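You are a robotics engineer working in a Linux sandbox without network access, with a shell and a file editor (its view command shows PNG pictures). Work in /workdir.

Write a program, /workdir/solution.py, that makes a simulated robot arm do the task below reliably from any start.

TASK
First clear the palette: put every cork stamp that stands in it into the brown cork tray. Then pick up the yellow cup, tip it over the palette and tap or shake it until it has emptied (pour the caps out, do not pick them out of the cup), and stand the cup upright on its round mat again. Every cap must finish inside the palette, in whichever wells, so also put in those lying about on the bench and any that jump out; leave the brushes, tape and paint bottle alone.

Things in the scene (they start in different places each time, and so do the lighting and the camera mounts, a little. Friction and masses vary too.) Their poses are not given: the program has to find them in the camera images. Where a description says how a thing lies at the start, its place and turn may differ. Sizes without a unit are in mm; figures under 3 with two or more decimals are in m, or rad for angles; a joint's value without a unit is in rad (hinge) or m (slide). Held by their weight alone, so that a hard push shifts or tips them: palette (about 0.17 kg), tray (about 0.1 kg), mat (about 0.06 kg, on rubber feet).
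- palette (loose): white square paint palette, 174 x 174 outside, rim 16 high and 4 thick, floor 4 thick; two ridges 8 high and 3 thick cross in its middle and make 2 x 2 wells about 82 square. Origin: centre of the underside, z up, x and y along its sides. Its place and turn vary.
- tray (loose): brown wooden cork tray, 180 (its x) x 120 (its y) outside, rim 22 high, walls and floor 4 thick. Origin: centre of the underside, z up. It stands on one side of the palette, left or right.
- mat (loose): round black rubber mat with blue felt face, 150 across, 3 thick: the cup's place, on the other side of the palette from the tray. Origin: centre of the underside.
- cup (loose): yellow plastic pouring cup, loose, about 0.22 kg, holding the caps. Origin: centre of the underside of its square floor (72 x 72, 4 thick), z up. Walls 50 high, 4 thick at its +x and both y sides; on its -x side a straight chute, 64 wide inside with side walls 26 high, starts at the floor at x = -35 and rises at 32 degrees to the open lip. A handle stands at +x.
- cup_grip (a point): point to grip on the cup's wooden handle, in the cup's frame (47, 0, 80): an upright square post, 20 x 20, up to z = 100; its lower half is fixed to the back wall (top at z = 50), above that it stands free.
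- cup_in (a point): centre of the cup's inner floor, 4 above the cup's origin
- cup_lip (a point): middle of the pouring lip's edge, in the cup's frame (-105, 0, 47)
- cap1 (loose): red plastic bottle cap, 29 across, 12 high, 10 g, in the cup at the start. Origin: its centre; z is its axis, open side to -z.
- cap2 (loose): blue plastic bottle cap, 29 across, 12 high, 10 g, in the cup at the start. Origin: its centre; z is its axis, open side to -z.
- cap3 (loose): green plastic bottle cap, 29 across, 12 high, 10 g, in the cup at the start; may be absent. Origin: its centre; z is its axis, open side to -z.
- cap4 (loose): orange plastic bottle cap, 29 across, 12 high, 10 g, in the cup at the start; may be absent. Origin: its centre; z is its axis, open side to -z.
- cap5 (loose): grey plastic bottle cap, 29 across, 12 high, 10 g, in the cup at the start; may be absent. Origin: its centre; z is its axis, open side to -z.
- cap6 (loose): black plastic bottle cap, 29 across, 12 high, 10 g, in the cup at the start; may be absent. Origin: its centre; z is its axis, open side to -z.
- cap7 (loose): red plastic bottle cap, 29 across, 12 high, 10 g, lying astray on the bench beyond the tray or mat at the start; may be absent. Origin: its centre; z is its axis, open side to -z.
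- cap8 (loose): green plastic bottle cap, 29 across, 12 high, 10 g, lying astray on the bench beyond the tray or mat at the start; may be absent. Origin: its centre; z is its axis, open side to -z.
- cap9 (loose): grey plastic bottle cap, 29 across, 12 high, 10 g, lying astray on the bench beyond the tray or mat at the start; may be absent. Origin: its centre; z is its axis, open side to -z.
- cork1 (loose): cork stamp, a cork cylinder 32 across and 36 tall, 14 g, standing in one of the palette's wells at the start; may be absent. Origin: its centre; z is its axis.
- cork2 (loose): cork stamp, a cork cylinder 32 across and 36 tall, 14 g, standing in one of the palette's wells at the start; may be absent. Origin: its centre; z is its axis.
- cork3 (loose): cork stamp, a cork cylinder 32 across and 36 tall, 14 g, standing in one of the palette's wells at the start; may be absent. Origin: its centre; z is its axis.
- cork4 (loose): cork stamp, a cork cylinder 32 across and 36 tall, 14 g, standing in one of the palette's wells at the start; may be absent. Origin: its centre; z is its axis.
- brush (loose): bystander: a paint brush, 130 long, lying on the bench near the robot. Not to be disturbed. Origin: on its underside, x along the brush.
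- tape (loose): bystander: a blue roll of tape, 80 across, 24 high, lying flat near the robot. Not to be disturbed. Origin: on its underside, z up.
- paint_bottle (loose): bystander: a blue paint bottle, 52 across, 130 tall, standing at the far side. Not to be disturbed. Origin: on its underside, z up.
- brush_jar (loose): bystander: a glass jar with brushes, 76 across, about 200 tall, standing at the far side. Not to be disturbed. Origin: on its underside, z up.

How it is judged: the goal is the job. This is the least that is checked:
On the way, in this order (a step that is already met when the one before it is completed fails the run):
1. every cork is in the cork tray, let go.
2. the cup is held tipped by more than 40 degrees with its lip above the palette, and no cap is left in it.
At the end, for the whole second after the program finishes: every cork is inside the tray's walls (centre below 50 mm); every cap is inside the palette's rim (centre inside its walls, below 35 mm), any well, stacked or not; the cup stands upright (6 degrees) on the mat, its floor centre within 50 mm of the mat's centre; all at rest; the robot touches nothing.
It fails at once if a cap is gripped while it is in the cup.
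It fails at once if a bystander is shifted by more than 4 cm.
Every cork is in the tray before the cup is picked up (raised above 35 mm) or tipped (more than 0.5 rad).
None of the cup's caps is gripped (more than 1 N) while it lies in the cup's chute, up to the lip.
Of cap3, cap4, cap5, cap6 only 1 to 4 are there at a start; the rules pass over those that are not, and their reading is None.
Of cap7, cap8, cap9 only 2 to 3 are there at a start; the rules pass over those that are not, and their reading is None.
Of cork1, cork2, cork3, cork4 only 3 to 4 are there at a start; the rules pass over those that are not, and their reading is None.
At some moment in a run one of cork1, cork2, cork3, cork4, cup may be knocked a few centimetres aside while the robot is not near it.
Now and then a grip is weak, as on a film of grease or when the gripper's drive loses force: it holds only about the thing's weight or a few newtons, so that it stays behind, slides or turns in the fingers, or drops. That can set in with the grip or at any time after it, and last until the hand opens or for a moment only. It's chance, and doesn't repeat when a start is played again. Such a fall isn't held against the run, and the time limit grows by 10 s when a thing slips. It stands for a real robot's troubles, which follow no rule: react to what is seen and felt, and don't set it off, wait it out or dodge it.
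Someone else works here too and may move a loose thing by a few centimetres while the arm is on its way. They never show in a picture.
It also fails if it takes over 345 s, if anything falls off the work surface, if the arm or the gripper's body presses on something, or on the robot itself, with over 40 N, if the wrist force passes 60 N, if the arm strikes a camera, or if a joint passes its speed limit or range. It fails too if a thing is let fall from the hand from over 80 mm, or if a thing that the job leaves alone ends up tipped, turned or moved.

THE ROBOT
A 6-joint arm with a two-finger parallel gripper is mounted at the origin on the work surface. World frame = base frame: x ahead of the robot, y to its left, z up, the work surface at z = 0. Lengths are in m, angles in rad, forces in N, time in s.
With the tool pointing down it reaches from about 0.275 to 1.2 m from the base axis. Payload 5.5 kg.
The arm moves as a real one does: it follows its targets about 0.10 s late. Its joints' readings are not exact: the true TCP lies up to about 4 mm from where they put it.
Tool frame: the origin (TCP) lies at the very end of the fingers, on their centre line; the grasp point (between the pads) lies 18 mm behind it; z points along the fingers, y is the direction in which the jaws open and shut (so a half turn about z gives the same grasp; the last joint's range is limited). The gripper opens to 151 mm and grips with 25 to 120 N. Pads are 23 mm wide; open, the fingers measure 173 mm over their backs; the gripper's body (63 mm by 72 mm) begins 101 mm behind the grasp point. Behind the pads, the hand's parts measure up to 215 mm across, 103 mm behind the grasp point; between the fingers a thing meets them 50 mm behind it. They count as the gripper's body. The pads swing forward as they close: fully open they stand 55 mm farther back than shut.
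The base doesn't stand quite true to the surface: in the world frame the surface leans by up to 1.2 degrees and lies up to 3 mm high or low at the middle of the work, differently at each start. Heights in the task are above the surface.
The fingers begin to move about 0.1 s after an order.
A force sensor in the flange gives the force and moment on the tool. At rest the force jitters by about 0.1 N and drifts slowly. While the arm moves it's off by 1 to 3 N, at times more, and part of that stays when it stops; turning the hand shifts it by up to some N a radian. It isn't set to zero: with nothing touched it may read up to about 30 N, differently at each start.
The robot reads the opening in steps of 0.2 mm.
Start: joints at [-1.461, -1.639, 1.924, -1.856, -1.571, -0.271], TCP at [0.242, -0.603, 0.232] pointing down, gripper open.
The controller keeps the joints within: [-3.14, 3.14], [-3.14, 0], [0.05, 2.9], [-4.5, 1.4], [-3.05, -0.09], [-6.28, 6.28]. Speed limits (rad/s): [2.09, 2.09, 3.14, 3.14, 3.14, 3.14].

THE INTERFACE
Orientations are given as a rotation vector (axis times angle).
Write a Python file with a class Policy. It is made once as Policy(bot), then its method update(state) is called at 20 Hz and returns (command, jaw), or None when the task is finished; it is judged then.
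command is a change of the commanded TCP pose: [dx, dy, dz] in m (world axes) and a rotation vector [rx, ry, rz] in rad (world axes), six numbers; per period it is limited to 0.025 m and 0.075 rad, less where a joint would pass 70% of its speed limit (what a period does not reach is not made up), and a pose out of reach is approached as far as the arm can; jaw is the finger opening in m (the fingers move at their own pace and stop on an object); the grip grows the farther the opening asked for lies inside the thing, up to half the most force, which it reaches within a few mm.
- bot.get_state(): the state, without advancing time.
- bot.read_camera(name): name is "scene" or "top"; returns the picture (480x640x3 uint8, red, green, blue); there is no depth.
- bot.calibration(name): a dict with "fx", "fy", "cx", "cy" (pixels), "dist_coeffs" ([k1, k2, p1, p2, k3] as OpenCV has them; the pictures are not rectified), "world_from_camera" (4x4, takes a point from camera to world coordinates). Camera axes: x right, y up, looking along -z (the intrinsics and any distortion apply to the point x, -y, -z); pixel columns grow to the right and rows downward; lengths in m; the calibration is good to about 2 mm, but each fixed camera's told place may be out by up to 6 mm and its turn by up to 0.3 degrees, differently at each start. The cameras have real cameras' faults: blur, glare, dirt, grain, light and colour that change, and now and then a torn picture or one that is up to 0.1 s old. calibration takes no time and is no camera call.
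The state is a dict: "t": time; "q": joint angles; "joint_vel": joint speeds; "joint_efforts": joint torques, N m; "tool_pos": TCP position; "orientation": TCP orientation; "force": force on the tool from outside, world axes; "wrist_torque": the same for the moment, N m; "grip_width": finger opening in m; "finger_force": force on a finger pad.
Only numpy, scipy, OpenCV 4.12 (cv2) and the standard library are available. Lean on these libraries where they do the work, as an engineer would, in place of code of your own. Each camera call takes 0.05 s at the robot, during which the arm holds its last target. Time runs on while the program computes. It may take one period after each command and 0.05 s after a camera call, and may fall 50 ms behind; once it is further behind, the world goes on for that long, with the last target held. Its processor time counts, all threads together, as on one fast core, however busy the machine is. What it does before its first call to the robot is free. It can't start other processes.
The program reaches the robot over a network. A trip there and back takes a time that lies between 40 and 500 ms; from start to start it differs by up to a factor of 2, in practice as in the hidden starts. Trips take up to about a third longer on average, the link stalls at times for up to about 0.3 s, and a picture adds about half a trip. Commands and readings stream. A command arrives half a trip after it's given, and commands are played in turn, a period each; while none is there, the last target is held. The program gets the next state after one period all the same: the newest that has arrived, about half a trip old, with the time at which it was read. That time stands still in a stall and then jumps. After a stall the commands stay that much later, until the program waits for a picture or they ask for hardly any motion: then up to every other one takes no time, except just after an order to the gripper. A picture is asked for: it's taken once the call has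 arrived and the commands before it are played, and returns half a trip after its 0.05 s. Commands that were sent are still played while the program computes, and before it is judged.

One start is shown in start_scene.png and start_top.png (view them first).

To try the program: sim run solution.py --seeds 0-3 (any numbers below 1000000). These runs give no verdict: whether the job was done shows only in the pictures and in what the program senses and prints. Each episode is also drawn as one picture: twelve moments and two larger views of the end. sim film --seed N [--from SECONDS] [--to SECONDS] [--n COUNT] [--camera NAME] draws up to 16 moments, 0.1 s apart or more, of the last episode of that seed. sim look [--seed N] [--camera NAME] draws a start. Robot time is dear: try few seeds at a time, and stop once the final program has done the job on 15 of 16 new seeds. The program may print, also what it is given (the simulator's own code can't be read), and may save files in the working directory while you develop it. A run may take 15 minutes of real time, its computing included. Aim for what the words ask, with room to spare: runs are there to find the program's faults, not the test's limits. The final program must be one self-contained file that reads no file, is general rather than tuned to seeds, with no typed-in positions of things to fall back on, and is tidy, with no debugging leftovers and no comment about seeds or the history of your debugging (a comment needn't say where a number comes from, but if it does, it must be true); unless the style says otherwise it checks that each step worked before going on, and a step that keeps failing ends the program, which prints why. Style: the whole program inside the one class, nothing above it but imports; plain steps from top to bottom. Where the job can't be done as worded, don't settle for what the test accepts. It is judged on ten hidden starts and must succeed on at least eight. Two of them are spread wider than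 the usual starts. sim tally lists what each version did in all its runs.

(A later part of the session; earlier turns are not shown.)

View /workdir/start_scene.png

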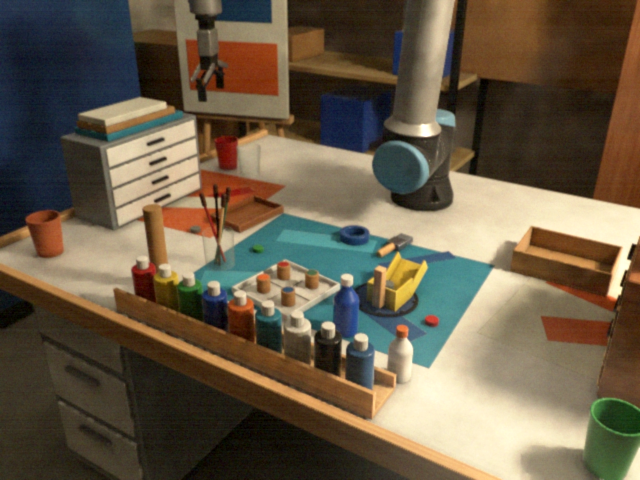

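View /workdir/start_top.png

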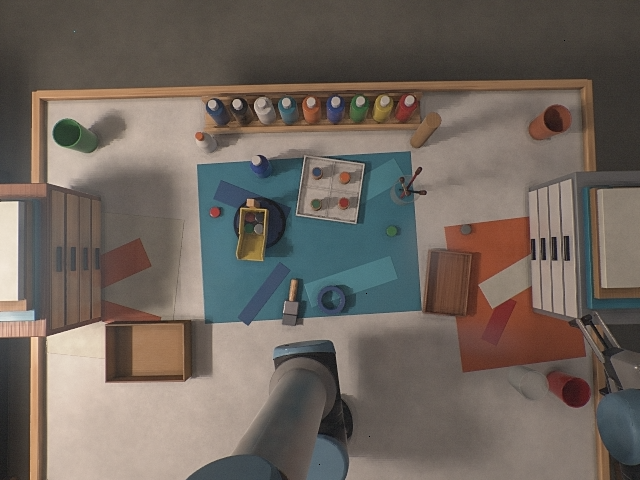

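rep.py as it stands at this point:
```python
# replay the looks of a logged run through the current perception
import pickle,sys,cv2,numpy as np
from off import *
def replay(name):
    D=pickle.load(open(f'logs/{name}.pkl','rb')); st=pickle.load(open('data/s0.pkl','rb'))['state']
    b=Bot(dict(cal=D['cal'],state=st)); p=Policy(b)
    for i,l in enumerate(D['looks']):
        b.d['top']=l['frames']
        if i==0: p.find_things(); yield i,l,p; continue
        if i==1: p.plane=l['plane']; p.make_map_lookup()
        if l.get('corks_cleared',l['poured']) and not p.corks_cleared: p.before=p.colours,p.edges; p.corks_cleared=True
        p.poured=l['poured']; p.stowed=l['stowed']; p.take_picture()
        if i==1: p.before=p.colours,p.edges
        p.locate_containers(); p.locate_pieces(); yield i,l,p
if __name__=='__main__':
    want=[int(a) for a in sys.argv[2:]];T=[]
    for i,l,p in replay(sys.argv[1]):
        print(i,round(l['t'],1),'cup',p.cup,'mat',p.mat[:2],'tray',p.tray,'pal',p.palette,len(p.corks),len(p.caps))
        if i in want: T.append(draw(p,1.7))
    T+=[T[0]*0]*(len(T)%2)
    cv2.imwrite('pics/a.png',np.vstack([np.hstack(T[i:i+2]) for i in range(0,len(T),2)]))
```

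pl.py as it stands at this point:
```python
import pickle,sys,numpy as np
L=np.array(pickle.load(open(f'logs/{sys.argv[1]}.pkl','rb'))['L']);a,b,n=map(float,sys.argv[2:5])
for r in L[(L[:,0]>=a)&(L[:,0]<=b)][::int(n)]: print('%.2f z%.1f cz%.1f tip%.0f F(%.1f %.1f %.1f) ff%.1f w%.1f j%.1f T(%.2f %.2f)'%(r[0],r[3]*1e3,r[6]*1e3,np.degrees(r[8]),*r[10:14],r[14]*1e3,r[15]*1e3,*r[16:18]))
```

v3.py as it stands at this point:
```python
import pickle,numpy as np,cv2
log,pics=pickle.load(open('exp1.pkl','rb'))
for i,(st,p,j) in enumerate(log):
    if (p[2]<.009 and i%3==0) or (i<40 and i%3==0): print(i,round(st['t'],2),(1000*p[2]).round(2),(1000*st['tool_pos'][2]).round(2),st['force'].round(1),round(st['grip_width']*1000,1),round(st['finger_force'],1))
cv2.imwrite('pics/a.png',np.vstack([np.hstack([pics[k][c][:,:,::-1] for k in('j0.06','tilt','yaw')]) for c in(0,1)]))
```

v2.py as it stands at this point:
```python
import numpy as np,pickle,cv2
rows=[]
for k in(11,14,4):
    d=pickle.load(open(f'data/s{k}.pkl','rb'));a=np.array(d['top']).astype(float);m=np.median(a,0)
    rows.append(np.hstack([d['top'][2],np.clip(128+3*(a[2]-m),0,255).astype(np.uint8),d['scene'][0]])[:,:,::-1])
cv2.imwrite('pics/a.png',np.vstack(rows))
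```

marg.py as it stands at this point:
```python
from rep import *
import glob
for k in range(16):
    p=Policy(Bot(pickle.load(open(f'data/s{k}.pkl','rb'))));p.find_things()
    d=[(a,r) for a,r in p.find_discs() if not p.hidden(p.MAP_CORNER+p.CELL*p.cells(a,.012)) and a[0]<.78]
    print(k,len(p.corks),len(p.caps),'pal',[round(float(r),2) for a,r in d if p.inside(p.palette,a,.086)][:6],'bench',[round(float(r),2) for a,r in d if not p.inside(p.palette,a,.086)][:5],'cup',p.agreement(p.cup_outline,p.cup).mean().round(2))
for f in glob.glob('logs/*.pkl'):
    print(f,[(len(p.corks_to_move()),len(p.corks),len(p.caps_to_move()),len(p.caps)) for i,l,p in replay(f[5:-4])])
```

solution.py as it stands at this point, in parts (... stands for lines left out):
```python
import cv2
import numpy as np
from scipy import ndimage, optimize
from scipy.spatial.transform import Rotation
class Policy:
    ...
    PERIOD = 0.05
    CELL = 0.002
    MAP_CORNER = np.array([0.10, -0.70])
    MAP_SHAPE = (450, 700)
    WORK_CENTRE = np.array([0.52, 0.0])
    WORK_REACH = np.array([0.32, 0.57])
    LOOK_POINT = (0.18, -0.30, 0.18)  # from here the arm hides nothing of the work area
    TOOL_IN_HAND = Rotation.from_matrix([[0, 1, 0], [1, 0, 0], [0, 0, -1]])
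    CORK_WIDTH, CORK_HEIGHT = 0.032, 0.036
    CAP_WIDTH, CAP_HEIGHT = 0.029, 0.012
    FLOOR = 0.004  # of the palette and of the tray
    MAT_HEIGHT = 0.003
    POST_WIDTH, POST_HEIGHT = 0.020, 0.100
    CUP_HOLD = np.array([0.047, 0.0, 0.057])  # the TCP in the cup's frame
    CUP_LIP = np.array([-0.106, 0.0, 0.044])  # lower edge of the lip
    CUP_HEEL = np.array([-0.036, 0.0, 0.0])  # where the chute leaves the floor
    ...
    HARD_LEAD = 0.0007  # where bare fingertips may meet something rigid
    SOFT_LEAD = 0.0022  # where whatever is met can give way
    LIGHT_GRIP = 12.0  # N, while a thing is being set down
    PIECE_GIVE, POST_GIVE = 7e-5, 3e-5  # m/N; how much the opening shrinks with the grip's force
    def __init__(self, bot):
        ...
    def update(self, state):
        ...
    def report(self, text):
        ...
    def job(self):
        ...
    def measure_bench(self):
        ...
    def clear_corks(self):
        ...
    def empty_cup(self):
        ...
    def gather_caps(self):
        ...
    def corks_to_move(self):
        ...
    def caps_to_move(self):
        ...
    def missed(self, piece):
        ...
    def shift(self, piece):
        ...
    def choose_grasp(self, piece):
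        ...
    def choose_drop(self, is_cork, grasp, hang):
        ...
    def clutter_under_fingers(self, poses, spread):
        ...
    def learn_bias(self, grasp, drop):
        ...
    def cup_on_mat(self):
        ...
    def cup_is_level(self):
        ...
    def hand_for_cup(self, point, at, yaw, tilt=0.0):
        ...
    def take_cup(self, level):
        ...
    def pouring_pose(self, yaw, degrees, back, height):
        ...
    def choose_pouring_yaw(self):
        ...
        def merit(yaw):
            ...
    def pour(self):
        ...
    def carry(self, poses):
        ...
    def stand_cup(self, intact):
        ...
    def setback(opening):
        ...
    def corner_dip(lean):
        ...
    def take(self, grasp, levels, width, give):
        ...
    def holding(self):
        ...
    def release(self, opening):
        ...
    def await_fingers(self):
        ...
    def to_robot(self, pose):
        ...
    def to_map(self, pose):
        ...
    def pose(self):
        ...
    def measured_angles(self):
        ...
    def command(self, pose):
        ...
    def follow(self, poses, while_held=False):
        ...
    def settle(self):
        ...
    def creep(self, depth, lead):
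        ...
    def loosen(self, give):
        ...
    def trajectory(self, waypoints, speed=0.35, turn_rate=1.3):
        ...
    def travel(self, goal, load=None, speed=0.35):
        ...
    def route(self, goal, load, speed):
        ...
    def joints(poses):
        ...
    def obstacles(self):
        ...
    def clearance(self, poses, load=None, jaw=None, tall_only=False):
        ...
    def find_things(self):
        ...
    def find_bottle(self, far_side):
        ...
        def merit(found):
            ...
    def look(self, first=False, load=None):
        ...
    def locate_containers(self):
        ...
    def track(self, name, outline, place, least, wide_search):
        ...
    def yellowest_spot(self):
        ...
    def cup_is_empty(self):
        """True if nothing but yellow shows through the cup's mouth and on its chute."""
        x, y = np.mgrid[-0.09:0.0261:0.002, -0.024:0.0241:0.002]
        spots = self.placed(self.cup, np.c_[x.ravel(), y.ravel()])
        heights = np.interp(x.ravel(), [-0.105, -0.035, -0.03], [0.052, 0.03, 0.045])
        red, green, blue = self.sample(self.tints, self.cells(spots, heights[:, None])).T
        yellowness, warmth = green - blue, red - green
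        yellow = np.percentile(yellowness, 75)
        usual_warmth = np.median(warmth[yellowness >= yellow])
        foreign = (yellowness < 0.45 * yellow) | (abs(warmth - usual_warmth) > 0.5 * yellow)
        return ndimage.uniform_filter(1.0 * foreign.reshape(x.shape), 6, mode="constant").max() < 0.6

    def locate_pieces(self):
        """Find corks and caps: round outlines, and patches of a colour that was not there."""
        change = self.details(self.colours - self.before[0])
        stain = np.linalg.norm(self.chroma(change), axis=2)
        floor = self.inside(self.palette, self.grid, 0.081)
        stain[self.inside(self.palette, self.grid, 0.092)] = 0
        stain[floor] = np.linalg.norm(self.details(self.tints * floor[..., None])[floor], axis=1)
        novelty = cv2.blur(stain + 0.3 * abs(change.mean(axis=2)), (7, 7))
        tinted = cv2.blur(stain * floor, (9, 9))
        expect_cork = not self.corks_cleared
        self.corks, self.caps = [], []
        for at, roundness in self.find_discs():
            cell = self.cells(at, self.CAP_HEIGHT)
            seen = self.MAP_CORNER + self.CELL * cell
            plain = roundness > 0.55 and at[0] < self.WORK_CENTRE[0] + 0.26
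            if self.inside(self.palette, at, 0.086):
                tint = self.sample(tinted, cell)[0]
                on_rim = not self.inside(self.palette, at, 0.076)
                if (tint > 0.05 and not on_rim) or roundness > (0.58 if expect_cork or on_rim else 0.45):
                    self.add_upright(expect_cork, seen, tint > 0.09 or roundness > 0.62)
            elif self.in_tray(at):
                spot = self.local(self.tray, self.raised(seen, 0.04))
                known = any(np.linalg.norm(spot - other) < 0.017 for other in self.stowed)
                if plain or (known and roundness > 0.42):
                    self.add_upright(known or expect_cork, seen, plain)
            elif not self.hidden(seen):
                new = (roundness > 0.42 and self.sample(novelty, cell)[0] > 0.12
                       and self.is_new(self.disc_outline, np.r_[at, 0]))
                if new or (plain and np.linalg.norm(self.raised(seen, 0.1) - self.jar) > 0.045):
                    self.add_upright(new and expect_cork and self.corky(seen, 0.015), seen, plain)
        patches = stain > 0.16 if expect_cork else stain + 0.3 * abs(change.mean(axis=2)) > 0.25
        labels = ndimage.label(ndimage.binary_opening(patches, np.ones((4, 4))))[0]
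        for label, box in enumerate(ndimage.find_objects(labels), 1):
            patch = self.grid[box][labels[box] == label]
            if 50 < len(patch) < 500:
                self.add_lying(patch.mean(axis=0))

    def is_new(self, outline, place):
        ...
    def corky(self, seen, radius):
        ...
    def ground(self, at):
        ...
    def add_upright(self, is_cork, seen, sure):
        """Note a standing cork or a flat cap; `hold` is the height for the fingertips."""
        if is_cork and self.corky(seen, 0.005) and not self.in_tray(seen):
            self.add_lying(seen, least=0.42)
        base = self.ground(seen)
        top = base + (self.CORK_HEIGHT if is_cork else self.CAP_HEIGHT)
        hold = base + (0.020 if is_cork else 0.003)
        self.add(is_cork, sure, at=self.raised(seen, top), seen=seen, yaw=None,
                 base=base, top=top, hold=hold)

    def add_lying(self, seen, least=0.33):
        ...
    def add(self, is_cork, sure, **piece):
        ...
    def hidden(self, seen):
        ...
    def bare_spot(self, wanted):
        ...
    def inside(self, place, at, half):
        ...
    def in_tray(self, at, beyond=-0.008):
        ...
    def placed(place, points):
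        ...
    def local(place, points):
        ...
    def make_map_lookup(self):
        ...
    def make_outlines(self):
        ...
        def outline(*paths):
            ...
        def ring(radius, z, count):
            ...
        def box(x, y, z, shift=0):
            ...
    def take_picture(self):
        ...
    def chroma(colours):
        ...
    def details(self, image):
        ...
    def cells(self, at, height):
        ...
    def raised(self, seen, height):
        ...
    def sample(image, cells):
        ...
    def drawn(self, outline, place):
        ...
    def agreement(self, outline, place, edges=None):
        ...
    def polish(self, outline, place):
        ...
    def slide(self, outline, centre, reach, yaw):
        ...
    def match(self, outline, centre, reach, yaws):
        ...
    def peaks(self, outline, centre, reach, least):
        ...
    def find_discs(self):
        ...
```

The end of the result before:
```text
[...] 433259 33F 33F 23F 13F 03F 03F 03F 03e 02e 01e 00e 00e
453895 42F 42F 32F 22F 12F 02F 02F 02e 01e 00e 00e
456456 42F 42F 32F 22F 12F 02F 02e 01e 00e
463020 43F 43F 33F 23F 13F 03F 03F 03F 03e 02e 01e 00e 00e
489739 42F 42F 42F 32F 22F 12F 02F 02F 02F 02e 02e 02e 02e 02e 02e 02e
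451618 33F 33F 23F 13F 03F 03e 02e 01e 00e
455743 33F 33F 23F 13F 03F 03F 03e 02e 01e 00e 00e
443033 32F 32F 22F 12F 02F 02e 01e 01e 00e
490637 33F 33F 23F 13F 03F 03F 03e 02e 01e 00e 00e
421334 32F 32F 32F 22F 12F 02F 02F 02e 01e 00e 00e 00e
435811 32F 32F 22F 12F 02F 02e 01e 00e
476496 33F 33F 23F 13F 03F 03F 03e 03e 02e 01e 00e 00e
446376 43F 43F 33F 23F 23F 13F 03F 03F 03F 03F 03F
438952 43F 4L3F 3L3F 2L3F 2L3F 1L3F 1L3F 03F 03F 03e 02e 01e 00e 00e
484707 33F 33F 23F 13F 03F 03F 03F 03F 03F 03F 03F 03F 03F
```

```bash
cd /workdir; python3 - <<'E'
from rep import *
for i,l,p in replay('438952'):
    print(i,[(round(p.match(p.lying_cork_outline,p.raised(c['seen'],.016),.01,np.radians(np.arange(-90,90,10.)))[1],2),[round(r,2) for a,r in p.find_discs() if np.linalg.norm(a-c['seen'])<.02]) for c in p.corks_to_move() if p.corky(c['seen'],.005)],end=' ')
T=[]
for n,k in(('439403',9),('433259',9),('463020',9),('443033',7),('439403',2)):
  for i,l,p in replay(n):
    if i==k:
        x, y = np.mgrid[-0.09:0.0261:0.002, -0.024:0.0241:0.002]
        c=p.cells(p.placed(p.cup,np.c_[x.ravel(),y.ravel()]),np.interp(x.ravel(), [-0.105, -0.035, -0.03], [0.052, 0.03, 0.045])[:,None])
        t=p.sample(p.tints,c).reshape(*x.shape,3); print('\n',n,'gb',(t[...,1]-t[...,2])[::8,::8].T.round(2).tolist(),'\nrg',(t[...,0]-t[...,1])[::8,::8].T.round(2).tolist()) if n=='439403' and k==9 else 0
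        a,b=p.cells(p.cup[:2],.03).astype(int); T.append(cv2.resize((np.exp(p.colours)-20)[a-65:a+45,b-55:b+55][::-1,::-1,::-1].clip(0,255).astype(np.uint8),(380,380)))
cv2.imwrite('pics/a.png',np.hstack(T))
E
```

View /workdir/pics/a.png

```text
0 [(0.41, [0.9])] 1 [(0.37, [0.9]), (0.45, [0.37])] 2 [(0.51, [0.48])] 3 [(0.52, [0.47])] 4 [(0.53, [0.38])] 5 [(0.53, [0.38])] 6 [(0.53, [0.46])] 7 [] 8 [] 9 [] 10 [] 11 [] 12 [] 13 [] 
 439403 gb [[0.3499999940395355, 0.3400000035762787, 0.4000000059604645, 0.4399999976158142, 0.7099999785423279, 0.7900000214576721, 0.7599999904632568, 0.75], [0.3199999928474426, 0.3400000035762787, 0.4099999964237213, 0.4699999988079071, 0.6100000143051147, 0.6100000143051147, 0.5899999737739563, 0.6100000143051147], [0.2800000011920929, 0.3199999928474426, 0.4099999964237213, 0.49000000953674316, 0.7200000286102295, 0.7400000095367432, 0.7099999785423279, 0.7300000190734863], [0.3199999928474426, 0.4099999964237213, 0.5299999713897705, 0.6100000143051147, 0.699999988079071, 0.7400000095367432, 0.75, 0.6600000262260437]] 
rg [[-0.009999999776482582, -0.009999999776482582, 0.009999999776482582, 0.03999999910593033, 0.07999999821186066, 0.11999999731779099, 0.11999999731779099, 0.10999999940395355], [-0.009999999776482582, -0.009999999776482582, -0.0, 0.019999999552965164, 0.07000000029802322, 0.07999999821186066, 0.07999999821186066, 0.10000000149011612], [-0.019999999552965164, -0.019999999552965164, 0.009999999776482582, 0.03999999910593033, 0.09000000357627869, 0.09000000357627869, 0.09000000357627869, 0.10999999940395355], [0.029999999329447746, 0.05999999865889549, 0.09000000357627869, 0.09000000357627869, 0.09000000357627869, 0.10000000149011612, 0.10000000149011612, 0.09000000357627869]]
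```

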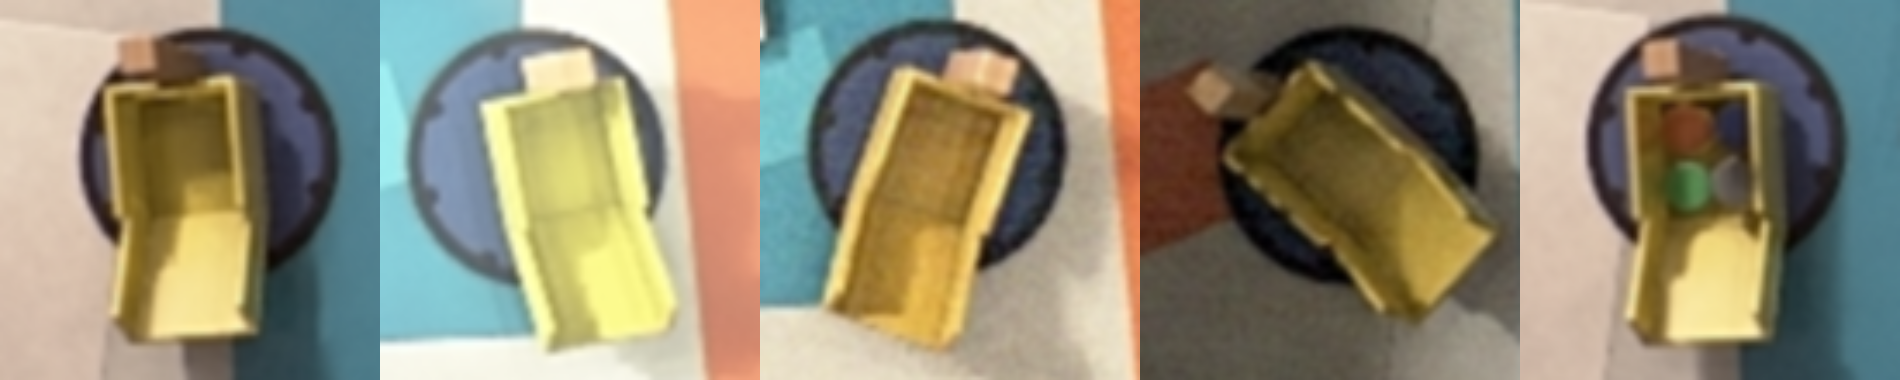

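```bash
cd /workdir; python3 - <<'E'
s=open('solution.py').read()
def R(a,b):
    global s
    assert s.count(a)==1,a
    s=s.replace(a,b)
def B(a,b,new):
    global s
    i=s.index(a);j=s.index(b,i); s=s[:i]+new+s[j:]
B("        yellowness, warmth =","        return ndimage.uniform_filter(1.0",'''        yellowness, hue = green - blue, np.arctan2(red - green, green - blue)
        yellow = np.percentile(yellowness, 75)
        yellow_hue = np.median(hue[yellowness >= yellow])
        foreign = (yellowness < 0.25 * yellow) | (abs(hue - yellow_hue) > 0.5)
''')
R('''        if is_cork and self.corky(seen, 0.005) and not self.in_tray(seen):
            self.add_lying(seen, least=0.42)
''','')
R('''            plain = roundness > 0.55 and at[0] < self.WORK_CENTRE[0] + 0.26
''','''            plain = roundness > 0.55 and at[0] < self.WORK_CENTRE[0] + 0.26
            if expect_cork and 0.3 < roundness < 0.62 and self.corky(seen, 0.005) and self.sample(novelty, cell)[0] > 0.12:
                self.add_lying(seen, least=0.42)
''')
open('solution.py','w').write(s)
import pickle
K={k:'%d'%(abs(pickle.load(open(f'data/s{k}.pkl','rb'))['cal']['top']['world_from_camera'][0,3])*1e6) for k in range(16)}
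open('inject.py','w').write('''
_Q=Policy
class Policy(_Q):
    n=0; t0=None
    def pouring_pose(s,yaw,deg,back,h):
        return super().pouring_pose(yaw,deg,back-(0.085 if deg>0 and not s.poured else 0)*min(deg/45,1),h+.004)
    def update(s,st):
        r=super().update(st)
        out=not s.inside(s.palette,s.pose[:2],.11)
        if s.n==0 and st['finger_force']>40 and out and st['t']>20: s.n=1;s.t0=st['t'];s.report('INJECT drop')
        if r is not None and s.n==1 and st['t']<s.t0+.8: return r[0],.045
        return r
''')
E
python3 - <<'E'
from rep import *
import glob
print([ (lambda p:(p.find_things(),p.cup_is_empty())[1])(Policy(Bot(pickle.load(open(f'data/s{k}.pkl','rb'))))) for k in range(16)])
for f in glob.glob('logs/*.pkl'):
    print(f[5:11],' '.join('%d%s%d%s'%(len(p.corks_to_move()),'L'*sum(c['yaw'] is not None for c in p.corks+p.caps),len(p.caps_to_move()),'e' if p.cup_is_empty() else 'F') for i,l,p in replay(f[5:-4])))
E
cat solution.py tail.py inject.py > dev_drop.py; sim run dev_drop.py --seeds 13-14 >last.txt; grep -v "take at\|printed" last.txt | cut -c1-170
```

```text
[False, False, False, False, False, False, False, False, False, False, False, False, False, False, False, False]
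439403 42F 42F 32F 22F 12F 02F 02F 02F 02e 01e 00e 00e
433259 33F 33F 23F 13F 03F 03F 03F 03e 02e 01e 00e 00e
453895 42F 42F 32F 22F 12F 02F 02F 02e 01e 00e 00e
456456 42F 42F 32F 22F 12F 02F 02e 01e 00e
463020 43F 43F 33F 23F 13F 03F 03F 03F 03e 02e 01e 00e 00e
489739 42F 42F 42F 32F 22F 12F 02F 02F 02F 02e 02e 02e 02e 02e 02e 02e
451618 33F 33F 23F 13F 03F 03e 02e 01e 00e
455743 33F 33F 23F 13F 03F 03F 03e 02e 01e 00e 00e
443033 32F 32F 22F 12F 02F 02e 01e 01e 00e
490637 33F 33F 23F 13F 03F 03F 03e 02e 01e 00e 00e
421334 32F 32F 32F 22F 12F 02F 02F 02e 01e 00e 00e 00e
435811 32F 32F 22F 12F 02F 02e 01e 00e
476496 33F 33F 23F 13F 03F 03F 03e 03e 02e 01e 00e 00e
446376 43F 43F 33F 23F 23F 13F 03F 03F 03F 03F 03F
438952 43F 4L3F 3L3F 2L3F 2L3F 1L3F 1L3F 03F 03F 03e 02e 01e 00e 00e
484707 33F 33F 23F 13F 03F 03F 03F 03F 03F 03F 03F 03F 03F
seed 13: ran (207.24 s, 5.78 s of it while the program computed)
  peaks (forces smoothed over 0.04 s; joint_speed as a share of its limit): {'wrist_N': 24.14, 'joint_speed': 0.57}; upsets: ['tray was moved 32 mm at 6.2 s', 'cork1 knoc
    /workdir/logs/484707.pkl
      0.0 s  look: corks 3/3 caps 3/3 cupfill 1.00 bias [0. 0.]
     24.8 s  look: corks 3/3 caps 3/3 cupfill 1.00 bias [0. 0.]
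     34.2 s  INJECT drop
     35.5 s  cork slipped out
     38.2 s  look: corks 3/3 caps 3/3 cupfill 1.00 bias [0. 0.]
     56.0 s  cork delivered ff 15
     58.4 s  look: corks 2/3 caps 3/3 cupfill 1.00 bias [0. 0.]
     72.7 s  cork delivered ff 13
     75.3 s  look: corks 1/3 caps 3/3 cupfill 1.00 bias [3.1 0. ]
     90.2 s  cork delivered ff 13
     92.6 s  look: corks 0/3 caps 3/3 cupfill 1.00 bias [ 3. -0.]
     94.7 s  look: corks 0/3 caps 3/3 cupfill 1.00 bias [ 2.3 -0.4]
    119.0 s  cup tipped and shaken
    128.7 s  cup set down ff 16
    132.7 s  look: corks 0/3 caps 4/6 cupfill 0.00 bias [ 2.3 -0.4]
    145.1 s  cap delivered ff 10
    148.0 s  look: corks 0/3 caps 3/6 cupfill 0.00 bias [ 2.3 -0.4]
    164.8 s  cap delivered ff 19
    167.7 s  look: corks 0/3 caps 2/6 cupfill 0.00 bias [ 2.3 -0.4]
    179.4 s  cap delivered ff 17
    182.3 s  look: corks 0/3 caps 1/6 cupfill 0.00 bias [ 2.3 -0.4]
    199.7 s  cap delivered ff 17
    202.4 s  look: corks 0/3 caps 0/6 cupfill 0.00 bias [ 2.3 -0.4]
    204.5 s  look: corks 0/3 caps 0/6 cupfill 0.00 bias [ 2.3 -0.4]
    204.5 s  done: 3 corks seen in the tray, 6 caps seen in the palette, cup on its mat
    plane [ 0.007  -0.0081  0.0052] bias [ 0.0023 -0.0004]
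seed 14: ran (212.75 s, 6.01 s of it while the program computed)
  peaks (forces smoothed over 0.04 s; joint_speed as a share of its limit): {'wrist_N': 21.87, 'joint_speed': 0.57}; upsets: ['cup knocked at 41.1 s']
    /workdir/logs/455743.pkl
      0.0 s  look: corks 3/3 caps 3/3 cupfill 1.00 bias [0. 0.]
     23.6 s  look: corks 3/3 caps 3/3 cupfill 1.00 bias [0. 0.]
     32.9 s  INJECT drop
     34.7 s  cork slipped out
     38.2 s  look: corks 2/2 caps 4/4 cupfill 1.00 bias [0. 0.]
     52.3 s  cork delivered ff 14
     55.7 s  look: corks 1/2 caps 4/4 cupfill 1.00 bias [0. 0.]
     69.9 s  cork delivered ff 13
     73.3 s  look: corks 0/2 caps 4/4 cupfill 1.00 bias [-3.7  1.9]
     75.3 s  look: corks 0/2 caps 4/4 cupfill 1.00 bias [-4.6  1.6]
     99.2 s  cup tipped and shaken
    109.0 s  cup set down ff 18
    111.8 s  look: corks 0/2 caps 5/9 cupfill 0.00 bias [-4.6  1.6]
    129.0 s  cap delivered ff 17
    131.5 s  look: corks 0/2 caps 4/9 cupfill 0.00 bias [-4.6  1.6]
    144.1 s  cap delivered ff 17
    146.5 s  look: corks 0/2 caps 3/9 cupfill 0.00 bias [-4.6  1.6]
    157.3 s  cap delivered ff 17
    159.9 s  look: corks 0/2 caps 2/9 cupfill 0.00 bias [-4.6  1.6]
    169.9 s  cork slipped out
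    173.2 s  look: corks 0/2 caps 2/9 cupfill 0.00 bias [-4.6  1.6]
    190.6 s  cork delivered ff 1
    193.9 s  look: corks 0/2 caps 1/8 cupfill 0.00 bias [-4.6  1.6]
    205.1 s  cap delivered ff 18
    207.8 s  look: corks 0/2 caps 0/8 cupfill 0.00 bias [-4.6  1.6]
    210.0 s  look: corks 0/2 caps 0/8 cupfill 0.00 bias [-4.6  1.6]
    210.0 s  done: 2 corks seen in the tray, 8 caps seen in the palette, cup on its mat
    plane [-0.0055  0.0139 -0.0077] bias [-0.0046  0.0016]
seed 13 drawn, picture: /workdir/pics/film_40_13.png
seed 14 drawn, picture: /workdir/pics/film_40_14.png
2 run
```

```bash
cd /workdir; python3 - <<'E'
from rep import *
T=[]
for n,want in(('484707',(2,7,12)),('455743',(2,6,13))):
    for i,l,p in replay(n):
        if i in want: T.append(draw(p,1.5)[20:480,80:780])
        if n=='455743' and i==2:
            for c in p.caps:
                a=np.linspace(0,6.28,12);print(c['seen'],p.sample(p.tints,p.cells(c['seen']+.015*np.c_[np.cos(a),np.sin(a)],0)).dot([[1,0],[-1,1],[0,-1]]).T.round(2))
cv2.imwrite('pics/a.png',np.vstack([np.hstack(T[i:i+3]) for i in range(0,len(T),3)]))
E
grep "take at" last.txt | tail -4; python3 pl.py 455743 166.5 170 5;python3 pl.py 455743 182 191 10
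```

View /workdir/pics/a.png

```text
[0.674 0.194] [[ 0.15  0.12  0.08  0.13  0.19  0.21  0.26  0.26  0.22  0.17  0.13  0.15]
 [-0.12 -0.11 -0.11 -0.14 -0.2  -0.21 -0.19 -0.12 -0.11 -0.11 -0.11 -0.12]]
[ 0.635 -0.19 ] [[-0.53 -0.54 -0.53 -0.46 -0.51 -0.56 -0.5  -0.49 -0.52 -0.51 -0.51 -0.53]
 [ 0.04  0.03  0.04  0.05  0.09  0.1   0.1   0.13  0.12  0.06  0.04  0.04]]
[0.563 0.093] [[0.17 0.18 0.16 0.1  0.05 0.04 0.1  0.14 0.17 0.09 0.1  0.17]
 [0.02 0.01 0.01 0.02 0.01 0.03 0.07 0.08 0.08 0.05 0.03 0.02]]
[ 0.604 -0.319] [[-0.01 -0.01 -0.   -0.01 -0.01 -0.    0.   -0.   -0.01 -0.01 -0.01 -0.01]
 [-0.02 -0.01 -0.01  0.01  0.    0.    0.01 -0.02 -0.02 -0.03 -0.03 -0.02]]
    153.7 s    take at [ 0.633 -0.188  0.002  0.175  0.     0.   ] -> w 23.8 ff 61
    167.3 s    take at [0.562 0.092 0.002 0.    0.    0.   ] -> w 28.9 ff 59
    185.2 s    take at [ 0.559  0.31   0.006 -0.524  0.     0.   ] -> w 28.9 ff 60
    201.0 s    take at [ 0.602 -0.316  0.002  0.     0.     0.   ] -> w 23.8 ff 61
166.53 z2.5 cz1.7 tip0 F(7.9 6.4 -3.3) ff0.0 w57.9 j58.0 T(-0.03 -0.00)
166.80 z1.7 cz1.7 tip0 F(7.7 6.6 -3.5) ff0.0 w57.9 j18.0 T(-0.04 0.00)
167.03 z1.7 cz1.7 tip0 F(8.0 6.7 -3.6) ff0.0 w49.0 j18.0 T(-0.04 -0.01)
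167.29 z2.1 cz1.7 tip0 F(5.8 7.2 5.1) ff59.5 w28.9 j18.0 T(0.07 0.80)
167.54 z2.1 cz19.0 tip0 F(5.6 7.1 5.0) ff59.5 w28.9 j18.0 T(0.07 0.77)
167.79 z11.0 cz40.3 tip0 F(8.6 6.6 -5.6) ff60.3 w28.9 j18.0 T(-0.05 -0.00)
168.05 z37.9 cz40.7 tip0 F(9.0 5.1 -3.2) ff60.3 w28.9 j18.0 T(-0.24 -0.00)
168.28 z40.7 cz40.7 tip0 F(8.7 5.8 -4.8) ff60.3 w28.9 j18.0 T(-0.07 -0.00)
168.54 z40.7 cz40.7 tip0 F(8.1 5.7 -2.9) ff60.3 w28.9 j18.0 T(-0.09 0.00)
168.79 z40.7 cz36.7 tip0 F(7.6 6.2 -4.2) ff60.3 w28.9 j18.0 T(-0.11 0.01)
168.93 z40.6 cz28.7 tip0 F(9.1 6.4 -4.3) ff60.3 w28.9 j18.0 T(-0.09 0.01)
169.28 z33.5 cz28.7 tip0 F(8.2 5.6 -3.7) ff60.3 w28.9 j18.0 T(-0.12 0.01)
169.55 z28.7 cz26.6 tip0 F(8.6 6.5 -3.5) ff60.3 w28.9 j32.2 T(-0.12 0.03)
169.80 z27.7 cz26.4 tip0 F(8.3 6.3 -3.8) ff40.0 w29.4 j32.2 T(-0.12 0.03)
182.00 z10.8 cz10.2 tip0 F(8.2 6.3 -3.5) ff0.0 w57.9 j58.0 T(-0.07 -0.01)
182.50 z9.9 cz9.3 tip0 F(8.5 6.3 -3.8) ff0.0 w57.9 j58.0 T(-0.07 0.00)
183.00 z8.9 cz8.3 tip0 F(8.7 5.6 -3.4) ff0.0 w57.9 j58.0 T(-0.07 -0.01)
183.49 z8.0 cz7.4 tip0 F(8.7 5.7 -3.5) ff0.0 w57.9 j58.0 T(-0.06 0.00)
183.99 z7.0 cz6.4 tip0 F(8.2 6.3 -3.4) ff0.0 w57.9 j58.0 T(-0.07 -0.01)
184.50 z6.0 cz5.7 tip0 F(8.2 6.4 -3.6) ff0.0 w57.9 j58.0 T(-0.07 0.00)
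185.00 z5.7 cz5.7 tip0 F(4.9 6.1 11.1) ff24.8 w30.6 j18.0 T(-0.34 1.32)
185.49 z6.2 cz29.1 tip0 F(9.2 7.0 -1.6) ff60.0 w28.9 j18.0 T(-0.01 -0.23)
186.00 z40.2 cz40.7 tip0 F(8.9 5.9 -3.1) ff60.3 w28.7 j18.0 T(-0.09 -0.03)
186.50 z39.3 cz28.7 tip0 F(7.9 6.0 -3.9) ff60.3 w28.7 j18.0 T(-0.06 0.07)
186.98 z28.6 cz26.5 tip0 F(8.2 5.8 -4.2) ff60.3 w28.7 j32.0 T(-0.14 0.03)
187.50 z26.1 cz24.2 tip0 F(8.6 6.7 -3.4) ff0.5 w32.0 j32.0 T(-0.12 0.03)
187.99 z22.8 cz21.0 tip0 F(8.1 6.2 -3.6) ff0.5 w32.0 j32.0 T(-0.12 0.04)
188.50 z19.8 cz17.9 tip0 F(8.4 6.2 -4.0) ff0.5 w32.0 j32.0 T(-0.12 0.04)
189.00 z17.0 cz15.0 tip0 F(8.2 6.3 -3.0) ff0.5 w32.0 j32.0 T(-0.10 0.04)
189.50 z13.9 cz12.1 tip0 F(7.8 6.3 -3.4) ff0.5 w32.0 j32.0 T(-0.13 0.03)
189.99 z11.1 cz9.1 tip0 F(8.2 6.6 -3.8) ff0.5 w32.0 j32.0 T(-0.12 0.04)
190.50 z8.7 cz7.7 tip0 F(7.9 5.8 -3.1) ff0.5 w32.0 j32.0 T(-0.12 0.04)
191.00 z7.7 cz7.7 tip0 F(7.7 6.3 -3.3) ff0.0 w44.6 j46.0 T(-0.11 0.04)
```

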